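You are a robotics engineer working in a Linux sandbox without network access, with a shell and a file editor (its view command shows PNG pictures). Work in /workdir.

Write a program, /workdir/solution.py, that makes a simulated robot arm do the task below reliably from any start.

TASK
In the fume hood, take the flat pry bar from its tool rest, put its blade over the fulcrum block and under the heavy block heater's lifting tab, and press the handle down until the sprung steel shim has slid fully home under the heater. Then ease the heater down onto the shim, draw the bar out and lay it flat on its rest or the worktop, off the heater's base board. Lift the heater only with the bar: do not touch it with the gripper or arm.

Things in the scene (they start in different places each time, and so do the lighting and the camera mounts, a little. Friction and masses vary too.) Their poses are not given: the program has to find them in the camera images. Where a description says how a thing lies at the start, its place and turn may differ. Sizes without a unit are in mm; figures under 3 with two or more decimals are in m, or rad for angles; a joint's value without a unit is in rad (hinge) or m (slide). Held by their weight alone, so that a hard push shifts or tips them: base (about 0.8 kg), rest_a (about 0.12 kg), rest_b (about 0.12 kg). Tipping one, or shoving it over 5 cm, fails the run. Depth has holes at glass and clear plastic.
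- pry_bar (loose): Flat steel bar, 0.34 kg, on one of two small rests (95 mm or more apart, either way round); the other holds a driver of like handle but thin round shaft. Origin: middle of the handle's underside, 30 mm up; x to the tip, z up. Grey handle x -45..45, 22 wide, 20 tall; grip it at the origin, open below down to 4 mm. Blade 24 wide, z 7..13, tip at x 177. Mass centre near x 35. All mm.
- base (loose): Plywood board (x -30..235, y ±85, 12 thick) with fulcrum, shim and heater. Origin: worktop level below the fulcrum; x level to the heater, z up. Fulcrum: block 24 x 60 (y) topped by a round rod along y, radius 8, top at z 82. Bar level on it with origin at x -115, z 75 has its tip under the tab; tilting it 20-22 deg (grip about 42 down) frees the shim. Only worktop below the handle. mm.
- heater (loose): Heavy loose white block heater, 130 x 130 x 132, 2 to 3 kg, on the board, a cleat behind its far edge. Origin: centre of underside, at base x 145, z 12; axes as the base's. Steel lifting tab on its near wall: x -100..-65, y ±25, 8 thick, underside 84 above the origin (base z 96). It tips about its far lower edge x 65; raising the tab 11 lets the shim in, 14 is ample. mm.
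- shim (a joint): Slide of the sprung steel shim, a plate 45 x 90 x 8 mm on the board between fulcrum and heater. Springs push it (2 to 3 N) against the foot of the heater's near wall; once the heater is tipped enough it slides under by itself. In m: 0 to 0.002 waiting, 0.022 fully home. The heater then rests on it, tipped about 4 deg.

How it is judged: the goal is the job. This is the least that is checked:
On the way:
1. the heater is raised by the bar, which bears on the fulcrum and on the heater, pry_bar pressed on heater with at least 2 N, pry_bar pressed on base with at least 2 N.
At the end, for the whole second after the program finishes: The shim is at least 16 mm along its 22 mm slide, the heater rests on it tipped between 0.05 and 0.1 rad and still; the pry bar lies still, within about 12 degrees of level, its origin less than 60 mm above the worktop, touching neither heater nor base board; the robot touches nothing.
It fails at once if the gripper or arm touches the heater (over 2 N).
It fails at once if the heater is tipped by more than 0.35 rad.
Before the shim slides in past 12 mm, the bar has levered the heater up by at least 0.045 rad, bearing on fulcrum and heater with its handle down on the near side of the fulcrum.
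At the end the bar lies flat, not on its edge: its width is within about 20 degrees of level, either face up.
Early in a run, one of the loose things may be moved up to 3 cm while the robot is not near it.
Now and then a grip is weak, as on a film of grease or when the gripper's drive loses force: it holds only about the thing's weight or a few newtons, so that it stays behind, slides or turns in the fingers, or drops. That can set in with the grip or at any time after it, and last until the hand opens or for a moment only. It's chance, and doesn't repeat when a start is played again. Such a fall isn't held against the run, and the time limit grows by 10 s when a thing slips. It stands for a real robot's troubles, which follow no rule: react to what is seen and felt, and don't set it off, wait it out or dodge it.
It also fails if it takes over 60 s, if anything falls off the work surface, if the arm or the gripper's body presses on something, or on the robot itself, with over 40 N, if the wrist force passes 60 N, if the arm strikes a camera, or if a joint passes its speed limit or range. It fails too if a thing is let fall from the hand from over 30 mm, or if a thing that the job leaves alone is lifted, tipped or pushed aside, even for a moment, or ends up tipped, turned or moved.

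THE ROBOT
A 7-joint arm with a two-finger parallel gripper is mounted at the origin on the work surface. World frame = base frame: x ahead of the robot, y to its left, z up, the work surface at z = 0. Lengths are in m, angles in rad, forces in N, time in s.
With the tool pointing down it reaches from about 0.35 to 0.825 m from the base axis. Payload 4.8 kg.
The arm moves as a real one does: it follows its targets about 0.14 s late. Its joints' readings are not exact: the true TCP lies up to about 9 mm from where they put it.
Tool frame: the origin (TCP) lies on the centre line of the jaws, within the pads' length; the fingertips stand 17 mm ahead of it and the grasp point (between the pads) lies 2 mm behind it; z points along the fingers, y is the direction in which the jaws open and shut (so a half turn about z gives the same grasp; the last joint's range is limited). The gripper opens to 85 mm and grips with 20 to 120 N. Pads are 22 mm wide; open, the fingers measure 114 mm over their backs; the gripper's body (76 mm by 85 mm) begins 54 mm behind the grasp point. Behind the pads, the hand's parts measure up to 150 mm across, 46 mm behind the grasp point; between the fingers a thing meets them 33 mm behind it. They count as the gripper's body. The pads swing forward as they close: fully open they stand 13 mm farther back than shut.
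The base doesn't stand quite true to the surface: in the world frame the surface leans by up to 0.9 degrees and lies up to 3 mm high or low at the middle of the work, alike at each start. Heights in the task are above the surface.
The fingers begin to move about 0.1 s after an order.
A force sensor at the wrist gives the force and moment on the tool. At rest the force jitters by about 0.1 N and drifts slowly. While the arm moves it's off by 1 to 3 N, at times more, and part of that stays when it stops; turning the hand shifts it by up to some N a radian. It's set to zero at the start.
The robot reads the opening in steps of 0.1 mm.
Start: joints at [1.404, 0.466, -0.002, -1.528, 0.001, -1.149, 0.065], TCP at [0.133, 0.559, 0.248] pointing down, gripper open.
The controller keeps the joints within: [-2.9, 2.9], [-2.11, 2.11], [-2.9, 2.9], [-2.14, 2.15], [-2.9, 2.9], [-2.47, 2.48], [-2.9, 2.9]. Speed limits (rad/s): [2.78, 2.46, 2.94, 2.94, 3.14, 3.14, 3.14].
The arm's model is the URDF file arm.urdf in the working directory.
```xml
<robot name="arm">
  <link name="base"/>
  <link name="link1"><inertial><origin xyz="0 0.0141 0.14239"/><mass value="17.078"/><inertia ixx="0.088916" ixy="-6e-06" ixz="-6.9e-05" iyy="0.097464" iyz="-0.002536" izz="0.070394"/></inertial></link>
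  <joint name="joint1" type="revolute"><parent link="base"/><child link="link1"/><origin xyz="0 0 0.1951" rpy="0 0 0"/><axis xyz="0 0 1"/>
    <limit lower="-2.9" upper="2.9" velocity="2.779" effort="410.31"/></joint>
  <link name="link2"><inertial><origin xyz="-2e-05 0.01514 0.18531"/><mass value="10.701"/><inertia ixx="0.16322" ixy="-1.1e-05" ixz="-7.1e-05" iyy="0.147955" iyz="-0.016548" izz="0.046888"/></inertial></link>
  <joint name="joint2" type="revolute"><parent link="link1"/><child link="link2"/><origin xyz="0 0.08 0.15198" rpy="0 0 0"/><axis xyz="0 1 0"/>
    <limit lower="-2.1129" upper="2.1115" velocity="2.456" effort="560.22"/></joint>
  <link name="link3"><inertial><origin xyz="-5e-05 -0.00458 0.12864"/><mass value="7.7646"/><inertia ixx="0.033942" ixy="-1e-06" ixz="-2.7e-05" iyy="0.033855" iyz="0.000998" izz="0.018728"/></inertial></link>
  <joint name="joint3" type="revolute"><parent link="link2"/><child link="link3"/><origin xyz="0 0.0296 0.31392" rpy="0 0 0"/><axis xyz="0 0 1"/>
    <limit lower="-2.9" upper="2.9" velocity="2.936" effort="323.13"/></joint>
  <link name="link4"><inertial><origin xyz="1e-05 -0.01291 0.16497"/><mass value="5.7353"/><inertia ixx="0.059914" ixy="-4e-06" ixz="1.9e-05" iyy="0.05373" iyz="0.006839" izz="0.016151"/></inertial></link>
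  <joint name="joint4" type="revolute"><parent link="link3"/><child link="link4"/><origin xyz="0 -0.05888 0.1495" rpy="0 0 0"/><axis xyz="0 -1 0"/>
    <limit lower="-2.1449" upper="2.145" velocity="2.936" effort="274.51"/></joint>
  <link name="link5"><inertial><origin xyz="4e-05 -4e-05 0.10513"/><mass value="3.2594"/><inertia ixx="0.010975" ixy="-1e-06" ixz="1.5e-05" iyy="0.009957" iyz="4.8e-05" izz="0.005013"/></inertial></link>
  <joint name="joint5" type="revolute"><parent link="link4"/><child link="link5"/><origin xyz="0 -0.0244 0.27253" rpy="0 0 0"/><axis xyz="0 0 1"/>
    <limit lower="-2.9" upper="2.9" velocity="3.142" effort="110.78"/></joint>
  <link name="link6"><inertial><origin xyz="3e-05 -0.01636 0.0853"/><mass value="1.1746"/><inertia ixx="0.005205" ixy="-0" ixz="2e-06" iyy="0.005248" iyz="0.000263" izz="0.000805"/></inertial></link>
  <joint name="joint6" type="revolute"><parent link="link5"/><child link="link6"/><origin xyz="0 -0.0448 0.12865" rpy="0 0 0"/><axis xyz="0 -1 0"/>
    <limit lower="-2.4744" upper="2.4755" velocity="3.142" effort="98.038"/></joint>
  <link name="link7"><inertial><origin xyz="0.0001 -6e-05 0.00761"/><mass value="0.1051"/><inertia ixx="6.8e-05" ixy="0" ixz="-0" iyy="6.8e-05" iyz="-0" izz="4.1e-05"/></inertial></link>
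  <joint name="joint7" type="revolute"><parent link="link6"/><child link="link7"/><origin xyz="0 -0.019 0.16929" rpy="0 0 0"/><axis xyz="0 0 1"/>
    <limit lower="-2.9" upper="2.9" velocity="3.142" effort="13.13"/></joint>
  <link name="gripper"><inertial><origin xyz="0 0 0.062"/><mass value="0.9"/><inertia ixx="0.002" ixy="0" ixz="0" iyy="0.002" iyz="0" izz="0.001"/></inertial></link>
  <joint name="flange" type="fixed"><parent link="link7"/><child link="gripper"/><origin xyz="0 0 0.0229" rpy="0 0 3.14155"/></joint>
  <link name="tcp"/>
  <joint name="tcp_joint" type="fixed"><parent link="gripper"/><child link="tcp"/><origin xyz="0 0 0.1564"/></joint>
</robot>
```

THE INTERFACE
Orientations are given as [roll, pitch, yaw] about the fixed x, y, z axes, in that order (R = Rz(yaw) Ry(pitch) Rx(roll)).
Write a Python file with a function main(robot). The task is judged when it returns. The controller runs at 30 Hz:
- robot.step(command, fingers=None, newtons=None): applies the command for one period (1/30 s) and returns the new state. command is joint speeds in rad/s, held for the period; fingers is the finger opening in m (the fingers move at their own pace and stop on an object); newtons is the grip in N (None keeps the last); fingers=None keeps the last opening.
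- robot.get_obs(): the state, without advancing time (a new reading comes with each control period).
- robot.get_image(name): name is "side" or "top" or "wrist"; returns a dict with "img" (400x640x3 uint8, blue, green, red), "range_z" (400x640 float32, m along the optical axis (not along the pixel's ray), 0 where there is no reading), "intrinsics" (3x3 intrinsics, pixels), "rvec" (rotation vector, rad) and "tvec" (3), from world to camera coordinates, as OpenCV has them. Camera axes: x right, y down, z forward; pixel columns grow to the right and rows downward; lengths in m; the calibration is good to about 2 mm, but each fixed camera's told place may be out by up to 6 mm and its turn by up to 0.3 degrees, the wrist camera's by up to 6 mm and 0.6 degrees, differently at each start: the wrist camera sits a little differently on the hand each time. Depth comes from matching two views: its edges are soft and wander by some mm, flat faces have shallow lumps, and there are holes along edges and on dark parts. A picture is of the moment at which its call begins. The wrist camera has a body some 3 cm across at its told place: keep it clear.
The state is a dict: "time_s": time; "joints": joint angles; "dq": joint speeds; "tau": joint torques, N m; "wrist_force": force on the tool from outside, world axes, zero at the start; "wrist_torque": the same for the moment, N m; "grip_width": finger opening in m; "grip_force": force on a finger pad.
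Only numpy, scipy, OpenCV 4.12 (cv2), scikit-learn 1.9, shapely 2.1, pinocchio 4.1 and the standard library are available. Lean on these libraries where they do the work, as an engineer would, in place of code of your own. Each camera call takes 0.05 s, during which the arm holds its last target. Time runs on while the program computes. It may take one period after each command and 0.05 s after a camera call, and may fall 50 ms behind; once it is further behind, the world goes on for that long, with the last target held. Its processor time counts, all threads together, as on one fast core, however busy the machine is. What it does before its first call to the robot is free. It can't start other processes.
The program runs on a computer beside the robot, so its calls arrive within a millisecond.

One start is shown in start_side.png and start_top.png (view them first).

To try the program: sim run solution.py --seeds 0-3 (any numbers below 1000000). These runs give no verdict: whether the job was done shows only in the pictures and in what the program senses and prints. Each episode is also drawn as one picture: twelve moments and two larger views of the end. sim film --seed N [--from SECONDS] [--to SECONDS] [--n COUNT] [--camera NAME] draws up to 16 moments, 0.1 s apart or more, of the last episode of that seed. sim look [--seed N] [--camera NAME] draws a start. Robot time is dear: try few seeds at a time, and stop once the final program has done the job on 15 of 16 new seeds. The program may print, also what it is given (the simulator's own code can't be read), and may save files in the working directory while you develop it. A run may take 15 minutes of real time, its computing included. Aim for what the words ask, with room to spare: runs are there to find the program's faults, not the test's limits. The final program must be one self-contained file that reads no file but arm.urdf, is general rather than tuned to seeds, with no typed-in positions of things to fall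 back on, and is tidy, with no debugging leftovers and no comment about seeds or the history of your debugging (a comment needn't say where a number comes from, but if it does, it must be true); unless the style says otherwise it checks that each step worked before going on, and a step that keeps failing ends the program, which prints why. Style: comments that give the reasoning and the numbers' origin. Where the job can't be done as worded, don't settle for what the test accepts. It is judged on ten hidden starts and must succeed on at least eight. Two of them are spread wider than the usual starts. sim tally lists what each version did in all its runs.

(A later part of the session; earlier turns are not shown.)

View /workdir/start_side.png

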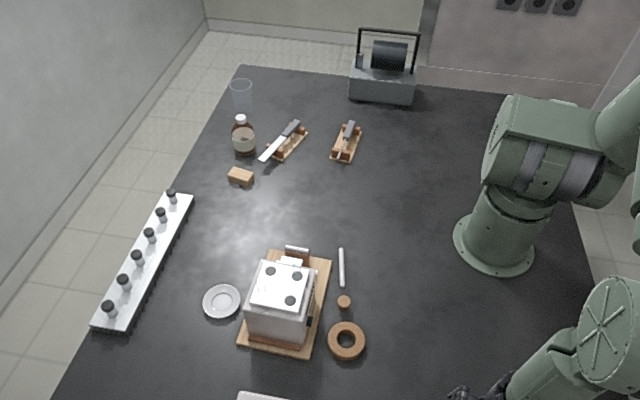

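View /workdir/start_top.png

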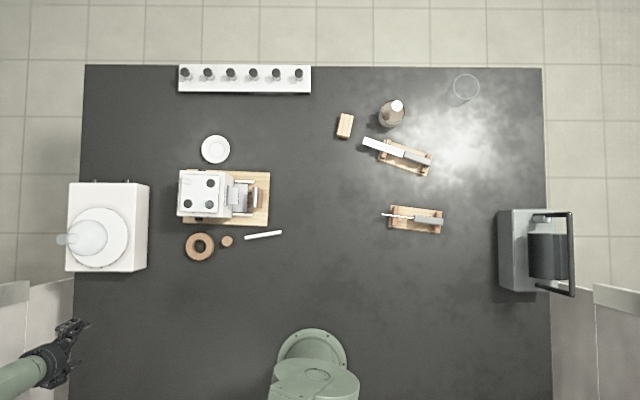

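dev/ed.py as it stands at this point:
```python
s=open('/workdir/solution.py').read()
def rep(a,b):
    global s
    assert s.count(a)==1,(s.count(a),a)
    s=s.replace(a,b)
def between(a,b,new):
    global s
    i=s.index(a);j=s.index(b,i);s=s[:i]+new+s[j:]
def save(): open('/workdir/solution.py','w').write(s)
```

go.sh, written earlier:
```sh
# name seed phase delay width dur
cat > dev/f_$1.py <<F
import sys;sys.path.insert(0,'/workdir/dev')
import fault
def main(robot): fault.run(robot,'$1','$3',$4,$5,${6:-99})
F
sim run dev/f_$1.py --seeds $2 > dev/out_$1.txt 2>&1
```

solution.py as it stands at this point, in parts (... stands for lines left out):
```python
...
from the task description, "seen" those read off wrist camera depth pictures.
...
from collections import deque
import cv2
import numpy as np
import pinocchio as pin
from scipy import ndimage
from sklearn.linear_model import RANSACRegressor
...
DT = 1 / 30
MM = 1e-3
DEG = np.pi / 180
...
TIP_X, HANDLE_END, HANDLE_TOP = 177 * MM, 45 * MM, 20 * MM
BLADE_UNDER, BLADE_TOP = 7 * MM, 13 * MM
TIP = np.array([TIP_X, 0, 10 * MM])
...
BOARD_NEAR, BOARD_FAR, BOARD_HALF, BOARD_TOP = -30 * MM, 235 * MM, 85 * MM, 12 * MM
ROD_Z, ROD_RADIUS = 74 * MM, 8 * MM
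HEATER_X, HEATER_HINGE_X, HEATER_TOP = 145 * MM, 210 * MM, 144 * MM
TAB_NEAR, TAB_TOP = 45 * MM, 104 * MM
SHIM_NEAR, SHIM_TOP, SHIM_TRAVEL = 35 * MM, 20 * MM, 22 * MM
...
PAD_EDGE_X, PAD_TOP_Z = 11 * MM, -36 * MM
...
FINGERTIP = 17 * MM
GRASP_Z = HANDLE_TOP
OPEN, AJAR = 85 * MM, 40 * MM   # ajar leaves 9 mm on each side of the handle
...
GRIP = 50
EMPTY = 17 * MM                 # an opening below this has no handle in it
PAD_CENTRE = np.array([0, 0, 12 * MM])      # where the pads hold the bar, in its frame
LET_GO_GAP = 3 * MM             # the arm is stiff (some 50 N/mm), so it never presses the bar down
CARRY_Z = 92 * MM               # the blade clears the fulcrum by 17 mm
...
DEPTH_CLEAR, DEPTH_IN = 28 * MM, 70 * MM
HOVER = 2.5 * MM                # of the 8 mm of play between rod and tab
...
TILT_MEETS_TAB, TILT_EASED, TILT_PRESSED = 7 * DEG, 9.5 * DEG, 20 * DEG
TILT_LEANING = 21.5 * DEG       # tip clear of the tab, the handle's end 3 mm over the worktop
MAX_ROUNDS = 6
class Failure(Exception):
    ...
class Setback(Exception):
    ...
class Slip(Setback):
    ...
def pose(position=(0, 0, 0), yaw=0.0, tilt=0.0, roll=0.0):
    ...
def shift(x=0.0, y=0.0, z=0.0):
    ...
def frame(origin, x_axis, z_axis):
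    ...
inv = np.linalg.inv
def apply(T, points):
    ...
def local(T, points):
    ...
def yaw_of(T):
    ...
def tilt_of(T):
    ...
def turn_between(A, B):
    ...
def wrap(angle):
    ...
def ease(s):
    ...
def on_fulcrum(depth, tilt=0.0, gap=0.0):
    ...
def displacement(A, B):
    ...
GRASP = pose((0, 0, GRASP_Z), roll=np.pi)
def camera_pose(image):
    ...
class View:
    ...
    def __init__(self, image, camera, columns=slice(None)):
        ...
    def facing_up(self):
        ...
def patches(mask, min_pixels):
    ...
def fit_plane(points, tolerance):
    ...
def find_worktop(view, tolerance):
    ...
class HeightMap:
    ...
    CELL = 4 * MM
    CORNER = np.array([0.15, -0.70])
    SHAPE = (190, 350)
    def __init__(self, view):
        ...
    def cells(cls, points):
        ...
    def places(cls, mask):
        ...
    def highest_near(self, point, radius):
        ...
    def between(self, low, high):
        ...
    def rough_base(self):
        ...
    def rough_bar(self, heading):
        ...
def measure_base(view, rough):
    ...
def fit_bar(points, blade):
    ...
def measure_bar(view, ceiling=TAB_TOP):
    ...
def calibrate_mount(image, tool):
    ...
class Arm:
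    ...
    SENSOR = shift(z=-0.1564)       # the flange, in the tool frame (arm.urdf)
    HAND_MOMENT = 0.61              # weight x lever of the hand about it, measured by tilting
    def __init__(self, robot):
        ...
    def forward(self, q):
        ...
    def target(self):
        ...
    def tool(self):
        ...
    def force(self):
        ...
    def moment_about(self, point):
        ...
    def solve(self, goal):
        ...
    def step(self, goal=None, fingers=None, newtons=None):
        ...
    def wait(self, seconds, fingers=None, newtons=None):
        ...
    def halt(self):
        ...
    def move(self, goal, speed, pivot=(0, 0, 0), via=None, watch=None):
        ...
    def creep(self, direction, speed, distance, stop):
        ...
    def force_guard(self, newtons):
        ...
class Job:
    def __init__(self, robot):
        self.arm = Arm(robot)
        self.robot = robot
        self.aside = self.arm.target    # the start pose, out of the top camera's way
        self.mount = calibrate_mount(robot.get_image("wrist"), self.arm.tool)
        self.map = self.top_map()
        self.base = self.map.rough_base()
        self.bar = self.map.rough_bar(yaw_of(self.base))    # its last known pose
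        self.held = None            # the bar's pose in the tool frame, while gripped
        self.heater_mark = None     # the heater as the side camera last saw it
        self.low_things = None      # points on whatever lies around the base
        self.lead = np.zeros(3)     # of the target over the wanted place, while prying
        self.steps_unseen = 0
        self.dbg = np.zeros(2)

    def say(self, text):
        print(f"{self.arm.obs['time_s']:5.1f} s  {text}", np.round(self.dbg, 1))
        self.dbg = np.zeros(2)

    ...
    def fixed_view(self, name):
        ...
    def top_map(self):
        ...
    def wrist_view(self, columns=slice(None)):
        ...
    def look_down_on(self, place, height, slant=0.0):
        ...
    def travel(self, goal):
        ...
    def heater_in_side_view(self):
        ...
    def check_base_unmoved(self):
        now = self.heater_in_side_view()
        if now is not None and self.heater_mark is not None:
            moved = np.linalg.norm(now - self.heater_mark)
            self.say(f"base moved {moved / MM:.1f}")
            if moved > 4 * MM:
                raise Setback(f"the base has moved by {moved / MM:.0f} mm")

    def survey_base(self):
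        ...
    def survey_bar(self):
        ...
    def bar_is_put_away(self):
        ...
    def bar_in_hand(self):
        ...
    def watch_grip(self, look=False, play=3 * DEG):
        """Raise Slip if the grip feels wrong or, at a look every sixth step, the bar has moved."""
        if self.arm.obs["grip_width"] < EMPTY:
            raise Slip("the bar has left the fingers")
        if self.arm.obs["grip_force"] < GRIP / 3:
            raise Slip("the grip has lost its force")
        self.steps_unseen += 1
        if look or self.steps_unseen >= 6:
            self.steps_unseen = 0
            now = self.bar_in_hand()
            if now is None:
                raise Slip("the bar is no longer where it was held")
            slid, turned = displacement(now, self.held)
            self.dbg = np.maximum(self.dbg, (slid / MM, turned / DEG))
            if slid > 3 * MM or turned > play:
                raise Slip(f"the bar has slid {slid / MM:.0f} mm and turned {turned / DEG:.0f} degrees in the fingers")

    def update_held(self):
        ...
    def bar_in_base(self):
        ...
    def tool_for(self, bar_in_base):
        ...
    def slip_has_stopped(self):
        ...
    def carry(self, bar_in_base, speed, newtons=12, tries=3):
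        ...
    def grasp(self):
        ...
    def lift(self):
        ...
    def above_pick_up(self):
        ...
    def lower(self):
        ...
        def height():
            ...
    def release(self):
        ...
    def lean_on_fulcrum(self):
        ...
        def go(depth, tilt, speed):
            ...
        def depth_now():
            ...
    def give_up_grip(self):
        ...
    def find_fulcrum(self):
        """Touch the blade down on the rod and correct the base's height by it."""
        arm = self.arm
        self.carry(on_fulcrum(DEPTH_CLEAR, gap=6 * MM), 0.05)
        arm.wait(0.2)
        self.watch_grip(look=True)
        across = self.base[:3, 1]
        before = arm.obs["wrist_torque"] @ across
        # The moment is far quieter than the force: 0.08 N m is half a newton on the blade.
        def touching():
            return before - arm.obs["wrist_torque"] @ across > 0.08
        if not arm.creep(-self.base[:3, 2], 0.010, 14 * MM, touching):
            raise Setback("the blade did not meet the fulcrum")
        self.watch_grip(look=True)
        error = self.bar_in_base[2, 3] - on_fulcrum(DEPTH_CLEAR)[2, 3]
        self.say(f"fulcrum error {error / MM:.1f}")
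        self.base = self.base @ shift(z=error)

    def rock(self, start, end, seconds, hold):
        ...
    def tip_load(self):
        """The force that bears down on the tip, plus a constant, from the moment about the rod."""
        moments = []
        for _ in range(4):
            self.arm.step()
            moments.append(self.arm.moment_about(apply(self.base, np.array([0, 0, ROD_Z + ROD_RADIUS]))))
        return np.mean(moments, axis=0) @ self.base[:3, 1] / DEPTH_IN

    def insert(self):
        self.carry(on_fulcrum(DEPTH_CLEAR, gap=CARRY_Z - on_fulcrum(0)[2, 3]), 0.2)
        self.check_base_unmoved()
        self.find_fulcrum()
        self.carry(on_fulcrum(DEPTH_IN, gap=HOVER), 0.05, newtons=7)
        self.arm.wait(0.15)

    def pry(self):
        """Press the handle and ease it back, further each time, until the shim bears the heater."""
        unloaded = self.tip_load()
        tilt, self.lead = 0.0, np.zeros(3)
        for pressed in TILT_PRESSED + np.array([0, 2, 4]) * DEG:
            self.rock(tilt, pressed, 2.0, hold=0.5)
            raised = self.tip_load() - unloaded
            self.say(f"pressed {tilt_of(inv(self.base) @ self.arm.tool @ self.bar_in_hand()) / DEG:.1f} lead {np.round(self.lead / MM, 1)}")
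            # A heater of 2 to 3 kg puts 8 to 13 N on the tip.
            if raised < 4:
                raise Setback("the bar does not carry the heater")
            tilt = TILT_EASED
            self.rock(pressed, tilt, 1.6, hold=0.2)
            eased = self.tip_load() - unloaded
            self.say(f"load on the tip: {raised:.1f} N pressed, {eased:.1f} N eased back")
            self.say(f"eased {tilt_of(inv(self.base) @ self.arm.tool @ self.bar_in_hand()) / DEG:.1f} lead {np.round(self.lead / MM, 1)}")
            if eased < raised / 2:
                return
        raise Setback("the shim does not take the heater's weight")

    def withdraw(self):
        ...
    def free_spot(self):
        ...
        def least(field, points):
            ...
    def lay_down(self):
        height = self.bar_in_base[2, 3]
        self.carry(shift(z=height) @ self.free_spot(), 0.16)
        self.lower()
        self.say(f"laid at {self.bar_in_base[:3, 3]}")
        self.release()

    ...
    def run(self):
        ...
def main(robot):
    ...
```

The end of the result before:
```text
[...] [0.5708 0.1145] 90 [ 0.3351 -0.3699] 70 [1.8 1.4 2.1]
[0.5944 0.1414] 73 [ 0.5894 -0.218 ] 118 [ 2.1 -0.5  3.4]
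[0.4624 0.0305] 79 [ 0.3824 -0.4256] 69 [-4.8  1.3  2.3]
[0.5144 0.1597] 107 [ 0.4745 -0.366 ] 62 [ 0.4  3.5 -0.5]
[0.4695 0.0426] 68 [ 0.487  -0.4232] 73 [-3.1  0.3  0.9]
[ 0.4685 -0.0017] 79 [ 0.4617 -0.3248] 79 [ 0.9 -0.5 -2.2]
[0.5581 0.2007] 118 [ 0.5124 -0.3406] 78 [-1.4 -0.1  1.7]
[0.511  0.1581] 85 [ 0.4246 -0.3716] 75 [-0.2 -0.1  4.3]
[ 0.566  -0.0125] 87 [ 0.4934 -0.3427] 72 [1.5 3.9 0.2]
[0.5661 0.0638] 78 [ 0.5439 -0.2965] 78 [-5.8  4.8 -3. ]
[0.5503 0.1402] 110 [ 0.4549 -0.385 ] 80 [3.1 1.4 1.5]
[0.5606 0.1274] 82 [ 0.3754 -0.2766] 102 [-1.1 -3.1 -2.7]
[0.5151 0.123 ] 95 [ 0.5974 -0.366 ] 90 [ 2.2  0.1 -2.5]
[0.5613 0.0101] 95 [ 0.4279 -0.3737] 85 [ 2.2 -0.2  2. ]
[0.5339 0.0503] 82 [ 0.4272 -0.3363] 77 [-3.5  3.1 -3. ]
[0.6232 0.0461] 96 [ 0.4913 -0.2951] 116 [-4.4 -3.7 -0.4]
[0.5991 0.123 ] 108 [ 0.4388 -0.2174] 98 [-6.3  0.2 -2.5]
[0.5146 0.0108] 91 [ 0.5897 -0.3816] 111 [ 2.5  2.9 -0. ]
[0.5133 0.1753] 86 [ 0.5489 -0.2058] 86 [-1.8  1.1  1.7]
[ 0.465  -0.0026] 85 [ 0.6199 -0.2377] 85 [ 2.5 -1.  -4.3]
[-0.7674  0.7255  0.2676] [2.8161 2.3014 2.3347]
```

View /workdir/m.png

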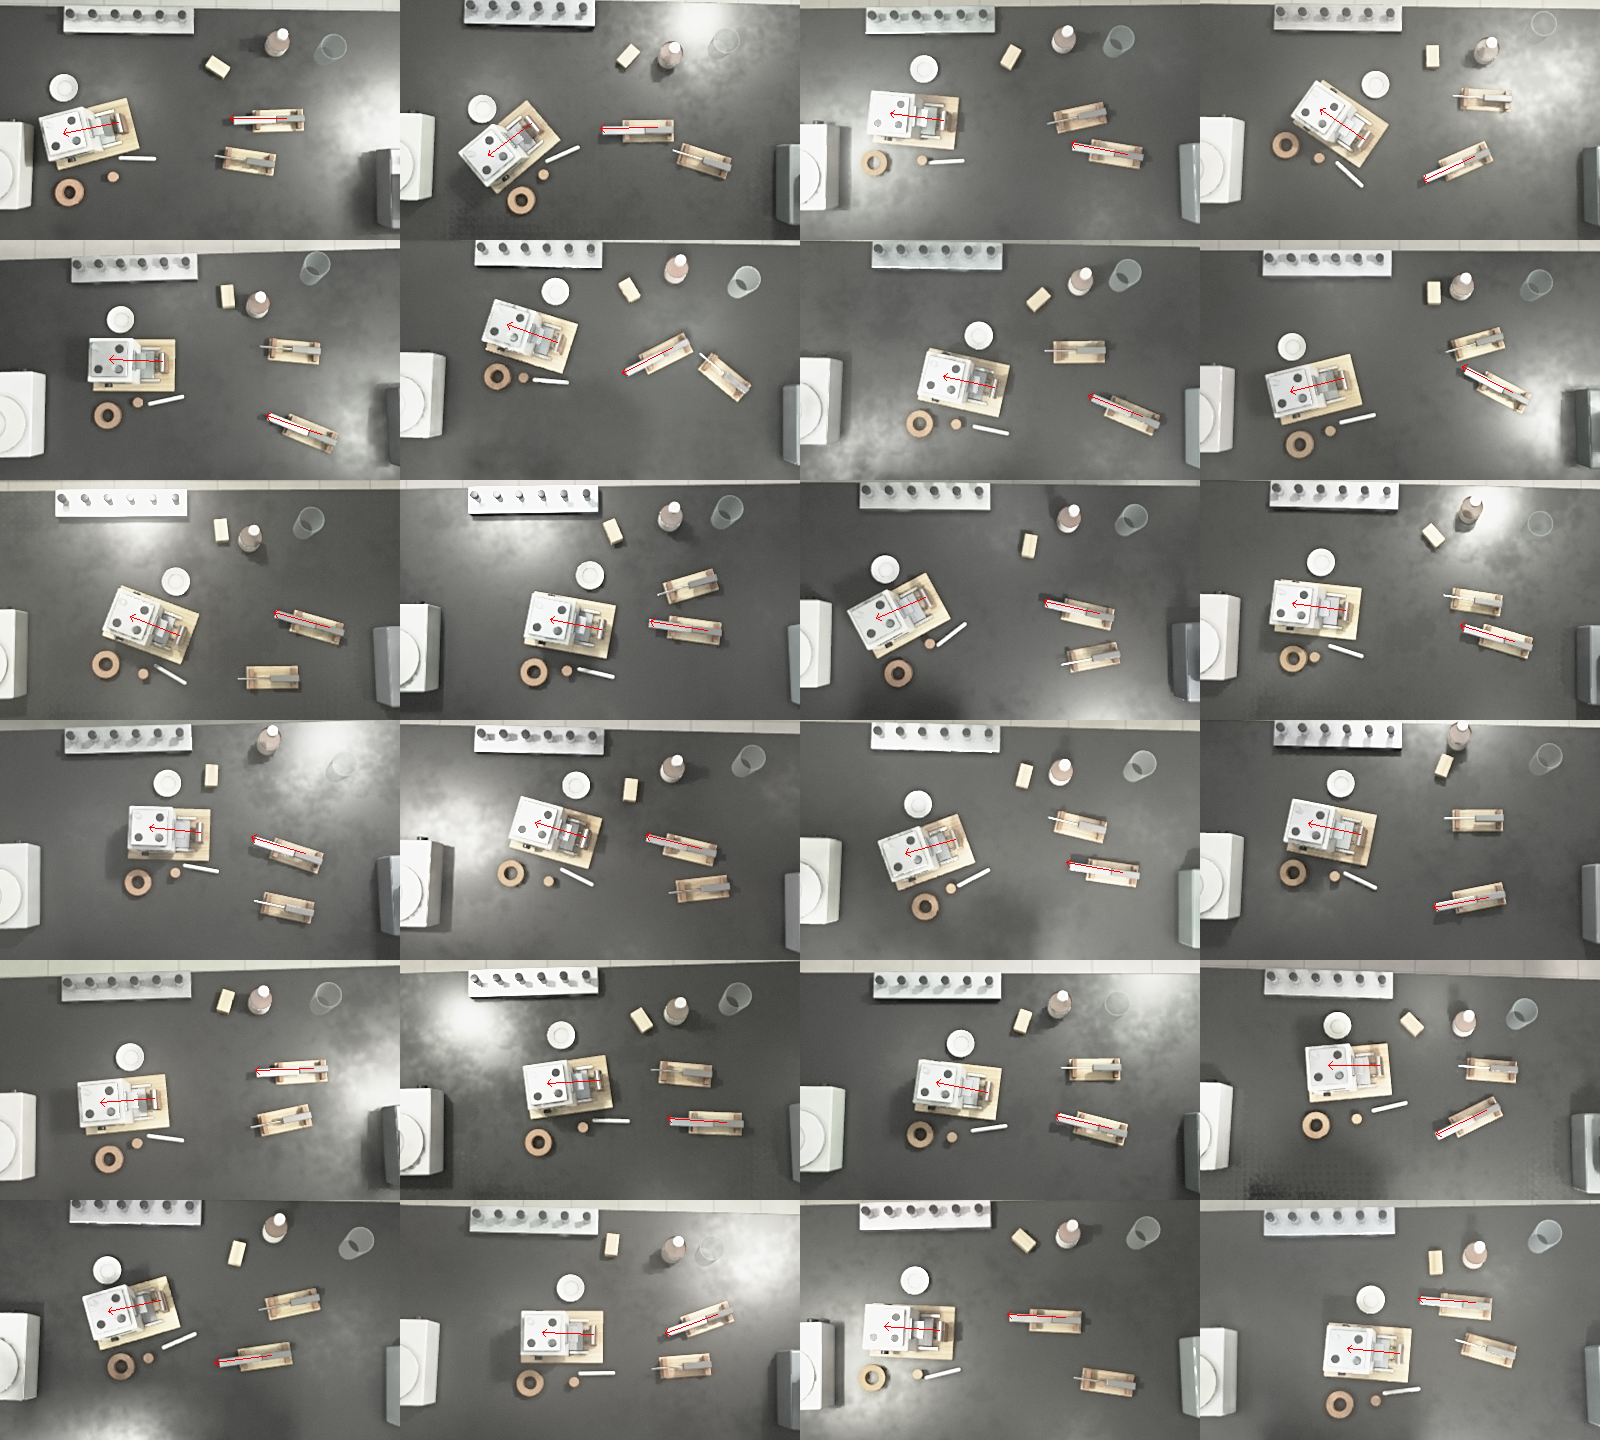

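```bash
cd /workdir; python - <<'E'
import sys,re;sys.path.insert(0,'dev')
import ed
from ed import *
rep('''        self.steps_unseen = 0
        self.dbg = np.zeros(2)
''','''        self.steps_unseen = 0
''')
rep('''{text}", np.round(self.dbg, 1))
        self.dbg = np.zeros(2)''','''{text}")''')
for key in ('self.dbg = np.maximum','self.say(f"base moved','self.say(f"pressed','self.say(f"eased','self.say(f"laid at','self.say(f"fulcrum error'):
    ed.s,n=re.subn(r'^ *'+re.escape(key)+r'.*\n','',ed.s,flags=re.M);assert n==1,key
ed.s,n=re.subn(r'self.say\(f"bar gripped.*','self.say("bar gripped")',ed.s);assert n==1
rep('''        self.base = self.base @ shift(z=error)''','''        # Sight is good to a millimetre or two, so a stray jolt must not count for more than this.
        self.base = self.base @ shift(z=np.clip(error, -3 * MM, 3 * MM))''')
between('    def insert(self):','        self.find_fulcrum()','''    def insert(self):
        """Bring the blade over the fulcrum and slide its tip under the tab."""
        self.check_base_unmoved()
        self.carry(on_fulcrum(DEPTH_CLEAR, gap=CARRY_Z - on_fulcrum(0)[2, 3]), 0.2)
        try:
            self.check_base_unmoved()
        except Setback:
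            # The bar cannot be leant on a fulcrum whose place is no longer known.
            self.carry(on_fulcrum(BOARD_NEAR - 40 * MM, gap=CARRY_Z - on_fulcrum(0)[2, 3]), 0.12)
            raise
''')
ed.save()
E
cat solution.py
```

```bash
cd /workdir; bash dev/go.sh F 12 find_fulcrum 2.0 .02195 & bash dev/go.sh G 13 withdraw 1.1 .024 & bash dev/go.sh H 15 lay_down 0.6 .02195 & bash dev/go.sh E 17 pry 0.3 .02197 & wait; for n in F G H E; do echo == $n; cat dev/out_$n.txt; done
```

```text
"""Lever a block heater up with a pry bar so that a sprung shim slides under it.

The job is a loop that starts from what the cameras show: look at the base,
look at the bar, do what is still missing. A slip therefore needs no plan of
its own: the bar is put down where it is, the hand opens, and the loop resumes.

Lengths are in m, angles in rad, poses are 4x4 matrices. "Told" marks figures
from the task description, "seen" those read off wrist camera depth pictures.
"""
from collections import deque

import cv2
import numpy as np
import pinocchio as pin
from scipy import ndimage
from sklearn.linear_model import RANSACRegressor

cv2.setNumThreads(1)            # processor time counts over all threads

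DT = 1 / 30
MM = 1e-3
DEG = np.pi / 180

# The bar in its own frame (told).
TIP_X, HANDLE_END, HANDLE_TOP = 177 * MM, 45 * MM, 20 * MM
BLADE_UNDER, BLADE_TOP = 7 * MM, 13 * MM
TIP = np.array([TIP_X, 0, 10 * MM])

# The base and what stands on it, in the base's frame (told).
BOARD_NEAR, BOARD_FAR, BOARD_HALF, BOARD_TOP = -30 * MM, 235 * MM, 85 * MM, 12 * MM
ROD_Z, ROD_RADIUS = 74 * MM, 8 * MM
HEATER_X, HEATER_HINGE_X, HEATER_TOP = 145 * MM, 210 * MM, 144 * MM
TAB_NEAR, TAB_TOP = 45 * MM, 104 * MM
SHIM_NEAR, SHIM_TOP, SHIM_TRAVEL = 35 * MM, 20 * MM, 22 * MM

# Corner of an open pad in the tool frame: half its told width of 22 mm, and
# its upper end (seen, mean of several starts).
PAD_EDGE_X, PAD_TOP_Z = 11 * MM, -36 * MM

# The fingertips stand 17 mm ahead of the TCP. With the TCP level with the
# handle's top they stay 3 mm above its underside, so that the same grasp can
# take the bar from the worktop and lay it there.
FINGERTIP = 17 * MM
GRASP_Z = HANDLE_TOP
OPEN, AJAR = 85 * MM, 40 * MM   # ajar leaves 9 mm on each side of the handle
# Grip in N. Half of it already holds the bar level; much more makes the pads,
# which swing forward as they close, press the bar hard on what it lies on.
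GRIP = 50
EMPTY = 17 * MM                 # an opening below this has no handle in it
PAD_CENTRE = np.array([0, 0, 12 * MM])      # where the pads hold the bar, in its frame
LET_GO_GAP = 3 * MM             # the arm is stiff (some 50 N/mm), so it never presses the bar down

CARRY_Z = 92 * MM               # the blade clears the fulcrum by 17 mm
# How far the tip lies beyond the fulcrum. Tip and tab draw some 14 mm apart
# during the lift, so the bar goes in 8 mm deeper than the told 62 mm, which
# still leaves 10 mm to the heater's wall.
DEPTH_CLEAR, DEPTH_IN = 28 * MM, 70 * MM
HOVER = 2.5 * MM                # of the 8 mm of play between rod and tab
# At that depth the tip meets the tab at 7 degrees, a heater on the shim is met
# at 15, and 20 raises the tab by about 17 mm (told: 14 is ample).
TILT_MEETS_TAB, TILT_EASED, TILT_PRESSED = 7 * DEG, 9.5 * DEG, 20 * DEG
TILT_LEANING = 21.5 * DEG       # tip clear of the tab, the handle's end 3 mm over the worktop

MAX_ROUNDS = 6


class Failure(Exception):
    """The job cannot go on."""


class Setback(Exception):
    """This round went wrong, but another may succeed."""


class Slip(Setback):
    """The bar has moved in the fingers or left them."""


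# ---------------------------------------------------------------- geometry

def pose(position=(0, 0, 0), yaw=0.0, tilt=0.0, roll=0.0):
    """A pose whose x axis points along yaw and rises by tilt."""
    return pin.SE3(pin.rpy.rpyToMatrix(roll, -tilt, yaw), np.array(position, float)).homogeneous


def shift(x=0.0, y=0.0, z=0.0):
    return pose((x, y, z))


def frame(origin, x_axis, z_axis):
    """A pose with the given z axis and its x axis as near to x_axis as may be."""
    z = z_axis / np.linalg.norm(z_axis)
    y = np.cross(z, x_axis)
    y /= np.linalg.norm(y)
    return pin.SE3(np.column_stack([np.cross(y, z), y, z]), np.array(origin, float)).homogeneous


inv = np.linalg.inv


def apply(T, points):
    return points @ T[:3, :3].T + T[:3, 3]


def local(T, points):
    return (points - T[:3, 3]) @ T[:3, :3]


def yaw_of(T):
    return np.arctan2(T[1, 0], T[0, 0])


def tilt_of(T):
    return np.arcsin(T[2, 0])


def turn_between(A, B):
    return np.linalg.norm(pin.log3(A[:3, :3].T @ B[:3, :3]))


def wrap(angle):
    return (angle + np.pi) % (2 * np.pi) - np.pi


def ease(s):
    """Minimum-jerk progress."""
    s = min(s, 1.0)
    return s ** 3 * (10 - 15 * s + 6 * s * s)


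def on_fulcrum(depth, tilt=0.0, gap=0.0):
    """The bar's pose in the base's frame, rolled on the rod without sliding."""
    along = depth + ROD_RADIUS * tilt - TIP_X
    return pose((0, 0, ROD_Z), tilt=tilt) @ shift(x=along, z=ROD_RADIUS - BLADE_UNDER + gap)


def displacement(A, B):
    """How far two poses of the bar lie apart where the pads hold it, and by what turn."""
    return np.linalg.norm(apply(A, PAD_CENTRE) - apply(B, PAD_CENTRE)), turn_between(A, B)


# The hand over the handle, its camera (on the tool's +x side) over the blade.
GRASP = pose((0, 0, GRASP_Z), roll=np.pi)


# -------------------------------------------------------------- perception

def camera_pose(image):
    rotation = cv2.Rodrigues(np.asarray(image["rvec"], float))[0]
    return inv(pin.SE3(rotation, np.ravel(image["tvec"]).astype(float)).homogeneous)


class View:
    """A depth picture as world points, with a mask of the faces that look up."""

    def __init__(self, image, camera, columns=slice(None)):
        K = image["intrinsics"]
        rows, cols = image["range_z"].shape
        depth = cv2.medianBlur(np.ascontiguousarray(image["range_z"][:, columns]), 5)
        u = ((np.arange(cols)[columns] - K[0, 2]) / K[0, 0]).astype(np.float32)
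        v = ((np.arange(rows) - K[1, 2]) / K[1, 1]).astype(np.float32)[:, None]
        self.depth = depth
        self.valid = depth > 0
        self.points = cv2.transform(cv2.merge([u * depth, v * depth, depth]), camera[:3])

    def facing_up(self):
        """Pixels within 40 degrees of level; this drops walls and the soft edges."""
        smooth = cv2.GaussianBlur(self.points, (0, 0), 1.0)
        normal = np.cross(cv2.Sobel(smooth, -1, 1, 0), cv2.Sobel(smooth, -1, 0, 1))
        level = normal[..., 2] ** 2 > np.cos(40 * DEG) ** 2 * np.einsum("ijk,ijk->ij", normal, normal)
        return level & self.valid


def patches(mask, min_pixels):
    """The connected parts of a mask, largest first."""
    count, labels, stats, _ = cv2.connectedComponentsWithStats(mask.astype(np.uint8), connectivity=4)
    for label in 1 + np.argsort(-stats[1:count, cv2.CC_STAT_AREA]):
        if stats[label, cv2.CC_STAT_AREA] >= min_pixels:
            yield labels == label


def fit_plane(points, tolerance):
    """The frame on the dominant plane that lies closest to the points' own frame."""
    points = points[::max(1, len(points) // 1500)].astype(float)
    fit = RANSACRegressor(residual_threshold=tolerance, max_trials=40, random_state=0)
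    plane = fit.fit(points[:, :2], points[:, 2]).estimator_
    return frame((0, 0, plane.intercept_), np.array([1.0, 0, 0]), np.r_[-plane.coef_, 1])


def find_worktop(view, tolerance):
    points = view.points[::4, ::4][view.valid[::4, ::4]]
    points = points[np.abs(points[:, 2]) < 25 * MM]
    if len(points) < 500:
        raise Setback("the worktop is not in view")
    return fit_plane(points, tolerance)


class HeightMap:
    """Heights above the worktop over the arm's reach; NaN where nothing was seen."""
    CELL = 4 * MM
    CORNER = np.array([0.15, -0.70])
    SHAPE = (190, 350)

    def __init__(self, view):
        self.worktop = find_worktop(view, 5 * MM)
        points = local(self.worktop, view.points[view.valid])
        cells, inside = self.cells(points)
        self.height = np.full(self.SHAPE, np.nan, np.float32)
        np.fmax.at(self.height, tuple(cells[inside].T), points[inside, 2].astype(np.float32))

    @classmethod
    def cells(cls, points):
        cells = np.round((points[..., :2] - cls.CORNER) / cls.CELL).astype(int)
        inside = np.all((cells >= 0) & (cells < cls.SHAPE), axis=-1)
        return np.clip(cells, 0, np.array(cls.SHAPE) - 1), inside

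    @classmethod
    def places(cls, mask):
        return np.argwhere(mask) * cls.CELL + cls.CORNER

    def highest_near(self, point, radius):
        near = np.linalg.norm(self.places(np.ones(self.SHAPE)) - point[:2], axis=1) < radius
        return np.nanpercentile(self.height.ravel()[near], 97)

    def between(self, low, high):
        return (self.height > low) & (self.height < high)

    def rough_base(self):
        """The base: a square top at the heater's height, and before it a fulcrum with board on both sides."""
        rod_high = self.places(self.between(62 * MM, 90 * MM))
        board_high = self.places(self.between(5 * MM, 22 * MM))
        best, most = None, 25       # the fulcrum's top covers some 90 cells
        for top in patches(self.between(HEATER_TOP - 20 * MM, HEATER_TOP + 15 * MM), 500):
            centre, sides, angle = cv2.minAreaRect(self.places(top).astype(np.float32))
            if min(sides) < 0.10 or max(sides) > 0.17:
                continue
            for yaw in angle * DEG + np.arange(4) * np.pi / 2:
                guess = pose((*centre, 0), yaw) @ shift(x=-HEATER_X)
                near = (rod_high - guess[:2, 3]) @ guess[:2, :2]
                fulcrum = rod_high[np.all(np.abs(near) < (25 * MM, 50 * MM), axis=1)]
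                x, y = ((board_high - guess[:2, 3]) @ guess[:2, :2]).T
                beside = [np.sum((np.abs(x) < 25 * MM) & (np.abs(y - side * 60 * MM) < 20 * MM)) for side in (1, -1)]
                if min(len(fulcrum), *beside) > most:
                    origin = fulcrum.mean(axis=0)
                    dx, dy = centre - origin
                    best, most = pose((*origin, 0), np.arctan2(dy, dx)), min(len(fulcrum), *beside)
        if best is None:
            raise Failure("the top camera shows no heater with a fulcrum before it")
        return self.worktop @ best

    def rough_bar(self, heading):
        """The best low, free-standing ridge of the bar's length and width.

        The driver's thin shaft fills too little of that outline. Which end is
        the tip is left to the wrist camera: the one nearer to heading is taken.
        """
        raised = cv2.blur(self.between(9 * MM, 65 * MM).astype(np.float32), (2, 2))
        half = (TIP_X + HANDLE_END) / 2
        reach = int(half / self.CELL) + 4
        offsets = np.mgrid[-reach:reach + 1, -reach:reach + 1].transpose(1, 2, 0) * self.CELL
        best, best_score = None, 0.4
        for yaw in heading + np.arange(-90, 90, 5) * DEG:
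            along, across = np.abs(offsets @ pose(yaw=yaw)[:2, :2]).transpose(2, 0, 1)
            ridge = (along < half) & (across < 10 * MM)
            flanks = (along < half) & (across > 22 * MM) & (across < 34 * MM)
            kernel = ridge / ridge.sum() - 1.2 * flanks / flanks.sum()
            score = cv2.filter2D(raised, -1, kernel.astype(np.float32))
            if score.max() > best_score:
                best_score = score.max()
                centre = self.places(score == best_score)[0]
                best = pose((*centre, 0), yaw) @ shift(x=HANDLE_END - half)
        if best is None:
            raise Setback("the top camera shows no pry bar")
        return self.worktop @ best


def measure_base(view, rough):
    """The base's pose, the shim's travel and the heater's tip angle, or None."""
    worktop = find_worktop(view, 1.5 * MM)
    points = local(worktop, view.points)
    level = view.facing_up()

    # The board's outline gives the heading. A bar lying on it cuts it in two; both
    # parts come close to the fulcrum, unlike other things of the same height.
    parts = [points[p][:, :2] for p in patches(level & (np.abs(points[..., 2] - BOARD_TOP) < 2 * MM), 1000)]
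    parts = [p for p in parts if np.linalg.norm(p - rough[:2, 3], axis=1).min() < 60 * MM]
    if not parts:
        return None
    board = np.concatenate(parts).astype(np.float32)
    centre, _, angle = cv2.minAreaRect(board)
    yaw = yaw_of(rough) + wrap(4 * (angle * DEG - yaw_of(rough))) / 4
    base = pose((*centre, 0), yaw)
    outline = (board - centre) @ base[:2, :2]
    if abs(np.ptp(outline[:, 1]) - 2 * BOARD_HALF) > 12 * MM:
        return None
    base = base @ shift(x=outline[:, 0].min() - BOARD_NEAR)

    # The crest of the rod, beside where a blade would lie, gives the origin.
    x, y, z = local(base, points[level]).T
    crest = (np.abs(x) < 12 * MM) & (np.abs(np.abs(y) - 22 * MM) < 6 * MM) \
        & (np.abs(z - ROD_Z - ROD_RADIUS) < 3 * MM)
    if crest.sum() < 30:
        return None
    base = base @ shift(x=np.median(x[crest]))

    # The shim's near edge, outside its springs (seen at y 20) and inside its guides.
    x, y, z = local(base, points[view.valid]).T
    shim = (np.abs(np.abs(y) - 36 * MM) < 6 * MM) & (x > 25 * MM) & (x < 76 * MM) \
        & (np.abs(z - SHIM_TOP) < 3 * MM)
    tab = (np.abs(y) < 18 * MM) & (np.abs(x - 64 * MM) < 5 * MM) & (z > TAB_TOP - 5 * MM)
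    if shim.sum() < 30 or tab.sum() < 30:
        return None
    travel = np.percentile(x[shim], 2) - SHIM_NEAR
    tipped = np.median((z[tab] - TAB_TOP) / (HEATER_HINGE_X - x[tab]))
    return worktop @ base, travel, tipped


def fit_bar(points, blade):
    """Refine a frame on the blade's top face, x to the tip, into the bar's pose.

    Returns None unless a handle adjoins the blade and both stand free.
    """
    step = HANDLE_TOP - BLADE_TOP
    for _ in range(2):
        near = local(blade, points)
        x, y, z = near[(np.abs(near[:, 1]) < 22 * MM) & (np.abs(near[:, 2]) < 12 * MM)].T
        middle = np.abs(y) < 7 * MM
        higher = middle & (x < 0) & (x > -0.16) & (np.abs(z - step) < 2 * MM)
        if higher.sum() < 100:
            return None
        # The step down from handle to blade shows in every view, also in the hand.
        edge = np.percentile(x[higher], 98)
        riser = middle & (np.abs(x - edge) < 8 * MM) & (np.abs(z - step / 2) < 2 * MM)
        if riser.sum() >= 5:
            edge = np.median(x[riser])
        x = x - edge + HANDLE_END
        on_handle = (x > 15 * MM) & (x < HANDLE_END - 4 * MM) & (np.abs(z - step) < 2 * MM)
        on_blade = (x > HANDLE_END + 6 * MM) & (x < TIP_X - 5 * MM) & (np.abs(z) < 2 * MM)
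        for face in (on_handle, on_blade):
            if face.sum() < 100 or np.mean(np.abs(y[face]) > 16 * MM) > 0.1:
                return None
        if np.ptp(x[on_handle]) < 20 * MM or np.ptp(np.percentile(y[on_blade], [5, 95])) < 15 * MM:
            return None
        faces = (on_handle | on_blade) & (np.abs(y) < 15 * MM)
        x, y, z = x[faces], y[faces], z[faces] - step * on_handle[faces]
        sideways, y0 = np.polyfit(x, y, 1)
        core = np.abs(y) < 9 * MM
        rise, bank, z0 = np.linalg.lstsq(np.column_stack([x, y, np.ones_like(x)])[core], z[core], rcond=None)[0]
        top = blade @ shift(x=edge - HANDLE_END) @ frame(
            (0, y0, z0), np.array([1, sideways, rise]), np.array([-rise, -bank, 1]))
        blade = top @ shift(x=HANDLE_END + 30 * MM)
< truncated lines 352-652 >
        """Accept the bar's present place in the hand, if the camera can make it out."""
        now = self.bar_in_hand()
        if now is not None:
            self.held = now

    @property
    def bar_in_base(self):
        """Where the arm's target puts the held bar, in the base's frame."""
        return inv(self.base) @ self.arm.target @ self.held

    def tool_for(self, bar_in_base):
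        return self.base @ bar_in_base @ inv(self.held)

    def slip_has_stopped(self):
        """Whether the bar sits still in a firm grip again, near enough to its proper place."""
        seen = []
        for _ in range(2):
            self.arm.wait(0.15)
            seen.append(self.bar_in_hand())
        obs = self.arm.obs
        if any(s is None for s in seen) or obs["grip_width"] < EMPTY or obs["grip_force"] < 0.7 * GRIP:
            return False
        crept, crept_round = displacement(*seen)
        slid, turned = displacement(seen[1], inv(GRASP))
        self.held = seen[1]
        return crept < 0.6 * MM and crept_round < 0.6 * DEG and slid < 6 * MM and turned < 10 * DEG

    def carry(self, bar_in_base, speed, newtons=12, tries=3):
        """Move the held bar, its tip in a straight line, and stop at a bump or a slip.

        After a small slip that has stopped, the move goes on with the bar's new place in the hand.
        """
        for tries_left in reversed(range(tries)):
            bumped = self.arm.force_guard(newtons)
            try:
                if self.arm.move(self.tool_for(bar_in_base), speed, pivot=apply(self.held, TIP),
                                 watch=lambda: self.watch_grip() or bumped()):
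                    raise Setback("the bar has run into something")
                return
            except Slip as slip:
                if not tries_left or not self.slip_has_stopped():
                    raise
                self.say(f"{slip}, but it holds again")

    def grasp(self):
        arm = self.arm
        arm.step(fingers=AJAR, newtons=GRIP)
        arm.move(self.bar @ shift(z=45 * MM) @ GRASP, 0.2)
        arm.wait(0.2)
        # A second look from close by takes out most of the arm's own error.
        closer = measure_bar(self.wrist_view())
        if closer is None:
            raise Setback("the bar is not under the hand")
        moved = np.linalg.norm(closer[:3, 3] - self.bar[:3, 3])
        self.bar = closer
        if moved > 6 * MM:
            arm.move(self.bar @ shift(z=45 * MM) @ GRASP, 0.1)
        self.check_base_unmoved()
        if arm.move(self.bar @ GRASP, 0.045, watch=arm.force_guard(6)):
            raise Setback("the fingers met something on the way to the handle")
        arm.wait(0.2)
        arm.wait(0.5, fingers=0.0)
        width = arm.obs["grip_width"]
        self.held = self.bar_in_hand() if EMPTY < width < 25 * MM else None
        if self.held is None:
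            raise Setback(f"the grasp missed the handle (opening {width / MM:.1f} mm)")
        self.say("bar gripped")

    def lift(self):
        """Raise the bar to carrying height, level and short of the heater, from wherever it lay."""
        tip = apply(self.bar_in_base, TIP)
        if tip[0] > DEPTH_CLEAR and abs(tip[1]) < 45 * MM:
            # The tip may be under the tab: raise only the handle, and draw back first.
            self.carry(self.bar_in_base @ pose(TIP, tilt=-2 * DEG) @ shift(*-TIP), 0.03)
            self.carry(shift(x=DEPTH_CLEAR - tip[0]) @ self.bar_in_base, 0.06)
        else:
            # Try the grip while the bar has only a little way to fall and is easily gripped anew.
            self.carry(shift(z=12 * MM) @ self.bar_in_base, 0.04, tries=1)
            self.arm.wait(0.15)
            self.watch_grip(look=True)
        bar = self.bar_in_base
        x, y, _ = apply(bar, TIP)
        self.carry(pose((x, y, CARRY_Z + TIP[2]), yaw_of(bar)) @ shift(*-TIP), 0.1)
        if x > DEPTH_CLEAR + 5 * MM:
            self.carry(shift(x=DEPTH_CLEAR - x) @ self.bar_in_base, 0.15)

    def above_pick_up(self):
        """Whether the hand is still over the place where it took the bar."""
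        return np.linalg.norm(self.arm.tool[:2, 3] - (self.bar @ GRASP)[:2, 3]) < 12 * MM

    def lower(self):
        """Bring the handle straight down to just above whatever lies beneath it.

        A blade that lands first turns in the fingers under a few newtons.
        """
        arm = self.arm
        worktop = find_worktop(self.wrist_view(), 1.5 * MM)
        def height():
            tool = inv(worktop) @ arm.tool
            return min(apply(tool @ self.held, PAD_CENTRE)[2] - PAD_CENTRE[2], tool[2, 3] - FINGERTIP)

        if self.above_pick_up():
            floor = ground = max(local(worktop, self.bar[:3, 3])[2], 0)
        else:
            floor, ground = 0.0, self.map.highest_near(arm.tool[:3, 3], HANDLE_END + 20 * MM)
        down = -worktop[:3, 2]
        pushed = arm.force_guard(10)
        # A quick move overshoots by up to 3 mm, and a mapped thing's height is as unsure.
        quick = height() - max(floor, ground) - 11 * MM
        if quick > 0 and arm.move(shift(*(down * quick)) @ arm.target, 0.06, watch=pushed):
            return
        arm.creep(down, 0.008, height() - floor, lambda: pushed() or height() < floor + LET_GO_GAP)

    def release(self):
        """Open the hand and take it straight back from the handle."""
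        arm = self.arm
        if self.held is not None:
            self.bar = arm.tool @ self.held
        self.held = None
        arm.wait(0.4, fingers=AJAR)
        clear = arm.target @ shift(z=-40 * MM)
        clear[2, 3] = max(clear[2, 3], 0.20)    # over the heater and its vials
        arm.move(clear, 0.2)

    def lean_on_fulcrum(self):
        """Ease the heater down, draw the tip out and lower the handle's end to the worktop.

        Left wedged under the tab, the smooth bar would slide out and fall.
        """
        def go(depth, tilt, speed):
            self.arm.move(self.tool_for(on_fulcrum(depth, tilt)), speed, watch=self.arm.force_guard(20))
            self.update_held()

        def depth_now():
            bar = self.bar_in_base
            return TIP_X + (bar[:3, 3] - (0, 0, ROD_Z)) @ bar[:3, 0] - ROD_RADIUS * tilt_of(bar)

        free = TILT_MEETS_TAB / 2
        if depth_now() > DEPTH_CLEAR + 5 * MM:
            go(min(depth_now(), DEPTH_IN), free, 0.035)
            go(DEPTH_CLEAR, free, 0.05)
        # If the fingers slid off instead of drawing it, the bar is lying by itself already.
        if depth_now() < TAB_NEAR and self.arm.obs["grip_width"] > EMPTY:
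            go(DEPTH_CLEAR, TILT_LEANING, 0.045)
            self.arm.wait(0.2)

    def give_up_grip(self):
        """Leave the bar borne by something, from wherever a round broke off."""
        self.arm.wait(0.2)
        if self.held is not None and self.arm.obs["grip_width"] > EMPTY:
            self.update_held()
            x, y, z = apply(self.bar_in_base, TIP)
            if x > 10 * MM and abs(y) < 45 * MM and z > ROD_Z:
                self.lean_on_fulcrum()
            else:
                self.lower()
        self.release()

    # -- prying

    def find_fulcrum(self):
        """Touch the blade down on the rod and correct the base's height by it."""
        arm = self.arm
        self.carry(on_fulcrum(DEPTH_CLEAR, gap=6 * MM), 0.05)
        arm.wait(0.2)
        self.watch_grip(look=True)
        across = self.base[:3, 1]
        before = arm.obs["wrist_torque"] @ across
        # The moment is far quieter than the force: 0.08 N m is half a newton on the blade.
        def touching():
            return before - arm.obs["wrist_torque"] @ across > 0.08
        if not arm.creep(-self.base[:3, 2], 0.010, 14 * MM, touching):
            raise Setback("the blade did not meet the fulcrum")
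        self.watch_grip(look=True)
        error = self.bar_in_base[2, 3] - on_fulcrum(DEPTH_CLEAR)[2, 3]
        # Sight is good to a millimetre or two, so a stray jolt must not count for more than this.
        self.base = self.base @ shift(z=np.clip(error, -3 * MM, 3 * MM))

    def rock(self, start, end, seconds, hold):
        """Roll the bar on the rod from one tilt to another, then stay there.

        The grip gives way as a hinge would, at well under the moment that it
        takes to hold up the heater, so the rod bears the load and the bar may
        turn a little in the fingers without that being a slip.
        """
        arm = self.arm
        jammed = arm.force_guard(30)
        steps = round(seconds / DT)
        asked = deque([arm.tool[:3, 3]], maxlen=4)      # the arm follows four steps late
        for i in range(1, steps + round(hold / DT) + 1):
            tilt = start + (end - start) * (0.5 - 0.5 * np.cos(np.pi * min(i / steps, 1)))
            gap = HOVER * max(0, 1 - tilt / (0.7 * TILT_MEETS_TAB))     # closes before the tab is met
            goal = self.tool_for(on_fulcrum(DEPTH_IN, tilt, gap))
            asked.append(goal[:3, 3])
            arm.step(shift(*self.lead) @ goal)
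            # Under load the arm sticks up to 6 mm short of its target; lead it by as much.
            self.lead = np.clip(self.lead + 2 * DT * (asked[0] - arm.tool[:3, 3]), -8 * MM, 8 * MM)
            self.watch_grip(play=7 * DEG)
            if jammed():
                raise Setback("the lever is jammed")

    def tip_load(self):
        """The force that bears down on the tip, plus a constant, from the moment about the rod."""
        moments = []
        for _ in range(4):
            self.arm.step()
            moments.append(self.arm.moment_about(apply(self.base, np.array([0, 0, ROD_Z + ROD_RADIUS]))))
        return np.mean(moments, axis=0) @ self.base[:3, 1] / DEPTH_IN

    def insert(self):
        """Bring the blade over the fulcrum and slide its tip under the tab."""
        self.check_base_unmoved()
        self.carry(on_fulcrum(DEPTH_CLEAR, gap=CARRY_Z - on_fulcrum(0)[2, 3]), 0.2)
        try:
            self.check_base_unmoved()
        except Setback:
            # The bar cannot be leant on a fulcrum whose place is no longer known.
            self.carry(on_fulcrum(BOARD_NEAR - 40 * MM, gap=CARRY_Z - on_fulcrum(0)[2, 3]), 0.12)
            raise
        self.find_fulcrum()
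        self.carry(on_fulcrum(DEPTH_IN, gap=HOVER), 0.05, newtons=7)
        self.arm.wait(0.15)

    def pry(self):
        """Press the handle and ease it back, further each time, until the shim bears the heater."""
        unloaded = self.tip_load()
        tilt, self.lead = 0.0, np.zeros(3)
        for pressed in TILT_PRESSED + np.array([0, 2, 4]) * DEG:
            self.rock(tilt, pressed, 2.0, hold=0.5)
            raised = self.tip_load() - unloaded
            # A heater of 2 to 3 kg puts 8 to 13 N on the tip.
            if raised < 4:
                raise Setback("the bar does not carry the heater")
            tilt = TILT_EASED
            self.rock(pressed, tilt, 1.6, hold=0.2)
            eased = self.tip_load() - unloaded
            self.say(f"load on the tip: {raised:.1f} N pressed, {eased:.1f} N eased back")
            if eased < raised / 2:
                return
        raise Setback("the shim does not take the heater's weight")

    def withdraw(self):
        self.update_held()
        self.carry(on_fulcrum(DEPTH_IN, gap=2 * HOVER), 0.05)
        self.update_held()
        self.carry(on_fulcrum(BOARD_NEAR, gap=2 * HOVER), 0.11)

    # -- putting the bar away

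    def free_spot(self):
        """The nearest place with room for bar and hand, as a bar pose in the base's frame."""
        height = ndimage.median_filter(np.nan_to_num(self.map.height, nan=1.0), 3)
        taken = np.abs(height) > 6 * MM
        cells, inside = HeightMap.cells(self.low_things)
        taken[tuple(cells[inside].T)] = True
        room = ndimage.distance_transform_edt(~taken) * HeightMap.CELL
        headroom = ndimage.distance_transform_edt(height < 65 * MM) * HeightMap.CELL

        def least(field, points):
            cells, inside = HeightMap.cells(points)
            return (field[cells[..., 0], cells[..., 1]] * inside).min(axis=0)

        here = self.base @ self.bar_in_base
        grid = HeightMap.places(np.ones(HeightMap.SHAPE)).reshape(*HeightMap.SHAPE, 2)[::3, ::3].reshape(-1, 2)
        origins = grid[np.abs(np.linalg.norm(grid, axis=1) - 0.55) < 0.18]     # easy reach
        along = np.linspace(-HANDLE_END, TIP_X, 12)[:, None, None]
        best, least_cost = None, np.inf
        for turn in np.array([0, -15, 15, -30, 30]) * DEG:
            yaw = yaw_of(self.base) + turn
            line = origins + along * (np.cos(yaw), np.sin(yaw))
            # Spare room beside the blade (half width 12 mm) and the fingers (45 mm when ajar).
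            spare = np.minimum(least(room, line) - 12 * MM, least(room, origins[None]) - 45 * MM)
            # Tall things must keep off the hand (75 mm) and off the bar on its way there.
            spare = np.minimum(spare, least(headroom, origins[None]) - 75 * MM)
            line_here = here[:2, 3] + along * here[:2, 0]
            for s in (0.4, 0.7):
                spare = np.minimum(spare, least(headroom, line_here + s * (line - line_here)) - 12 * MM)
            # 45 mm to spare covers a thing moved 30 mm since the map was made.
            cost = np.linalg.norm(origins - here[:2, 3], axis=1) + 0.1 * abs(turn) \
                + 20 * np.maximum(45 * MM - spare, 0) + 0.5 * max(abs(wrap(yaw - 1.2)) - 0.7, 0)
            cost[spare < 10 * MM] = np.inf
            if cost.min() < least_cost:
                least_cost = cost.min()
                best = pose((*origins[cost.argmin()], 0), yaw)
        if best is None:
            raise Failure("there is no free place on the worktop for the bar")
        spot = inv(self.base) @ best
        return pose(spot[:3, 3] * (1, 1, 0), yaw_of(spot))

    def lay_down(self):
        height = self.bar_in_base[2, 3]
        self.carry(shift(z=height) @ self.free_spot(), 0.16)
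        self.lower()
        self.release()

    # -- the loop

    def run(self):
        reason = "the shim would not go home"
        for _ in range(MAX_ROUNDS):
            shim_home = self.survey_base()
            self.survey_bar()
            if shim_home and self.bar_is_put_away():
                self.say("done: the heater rests on the shim and the bar lies flat, clear of the board")
                return
            try:
                self.grasp()
                self.lift()
                if not shim_home:
                    self.insert()
                    self.pry()
                    self.withdraw()
                self.lay_down()
            except Setback as setback:
                reason = str(setback)
                self.say(f"setback: {reason}")
                self.give_up_grip()
        raise Failure(f"not done after {MAX_ROUNDS} rounds; last: {reason}")


def main(robot):
    try:
        Job(robot).run()
    except (Failure, Setback) as failure:
        print(f"giving up: {failure}")
```

```text
== F
seed 12: ran (46.59 s, 0.29 s of it while the program computed)
  peaks (forces smoothed over 0.04 s; joint_speed as a share of its limit): {'wrist_N': 21.1, 'joint_speed': 0.63}
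  printed:
      2.8 s  shim 1.1 mm in, heater tipped 0.001 rad
      7.4 s  bar gripped
     12.9 ** FAULT
     15.4 s  setback: the bar has slid 9 mm and turned 4 degrees in the fingers
     21.0 s  shim 1.0 mm in, heater tipped 0.002 rad
     24.6 s  bar gripped
     35.3 s  load on the tip: 11.1 N pressed, -1.5 N eased back
     43.9 s  shim 20.8 mm in, heater tipped 0.077 rad
     45.2 s  done: the heater rests on the shim and the bar lies flat, clear of the board
seed 12 drawn, picture: /workdir/pics/film_52_12.png
1 run
== G
seed 13: ran (38.37 s, 0.07 s of it while the program computed)
  peaks (forces smoothed over 0.04 s; joint_speed as a share of its limit): {'wrist_N': 13.4, 'joint_speed': 0.57}
  printed:
      2.8 s  shim 0.3 mm in, heater tipped 0.003 rad
      7.5 s  bar gripped
     19.9 s  load on the tip: 10.5 N pressed, 1.8 N eased back
     21.0 ** FAULT
     21.6 s  setback: the bar has slid 58 mm and turned 25 degrees in the fingers
     23.9 s  shim 20.3 mm in, heater tipped 0.078 rad
     27.4 s  bar gripped
     35.8 s  shim 20.2 mm in, heater tipped 0.078 rad
     37.0 s  done: the heater rests on the shim and the bar lies flat, clear of the board
seed 13 drawn, picture: /workdir/pics/film_51_13.png
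1 run
== H
seed 15: ran (27.42 s, 0.07 s of it while the program computed)
  peaks (forces smoothed over 0.04 s; joint_speed as a share of its limit): {'wrist_N': 27.81, 'joint_speed': 0.55}
  printed:
      2.7 s  shim 1.2 mm in, heater tipped -0.000 rad
      7.1 s  bar gripped
     18.5 s  load on the tip: 10.2 N pressed, 1.1 N eased back
     21.2 ** FAULT
     22.0 s  setback: the bar has slid 9 mm and turned 26 degrees in the fingers
     24.9 s  shim 21.9 mm in, heater tipped 0.075 rad
     26.1 s  done: the heater rests on the shim and the bar lies flat, clear of the board
seed 15 drawn, picture: /workdir/pics/film_53_15.png
1 run
== E
seed 17: ran (34.45 s, 0.12 s of it while the program computed)
  peaks (forces smoothed over 0.04 s; joint_speed as a share of its limit): {'wrist_N': 6.3, 'joint_speed': 0.74}
  printed:
      2.9 s  shim 1.3 mm in, heater tipped 0.001 rad
      7.3 s  bar gripped
     12.9 ** FAULT
     13.4 s  setback: the bar has slid 12 mm and turned 4 degrees in the fingers
     18.7 s  shim 20.8 mm in, heater tipped 0.077 rad
     22.4 s  bar gripped
     31.7 s  shim 20.4 mm in, heater tipped 0.076 rad
     33.1 s  done: the heater rests on the shim and the bar lies flat, clear of the board
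seed 17 drawn, picture: /workdir/pics/film_50_17.png
1 run
```

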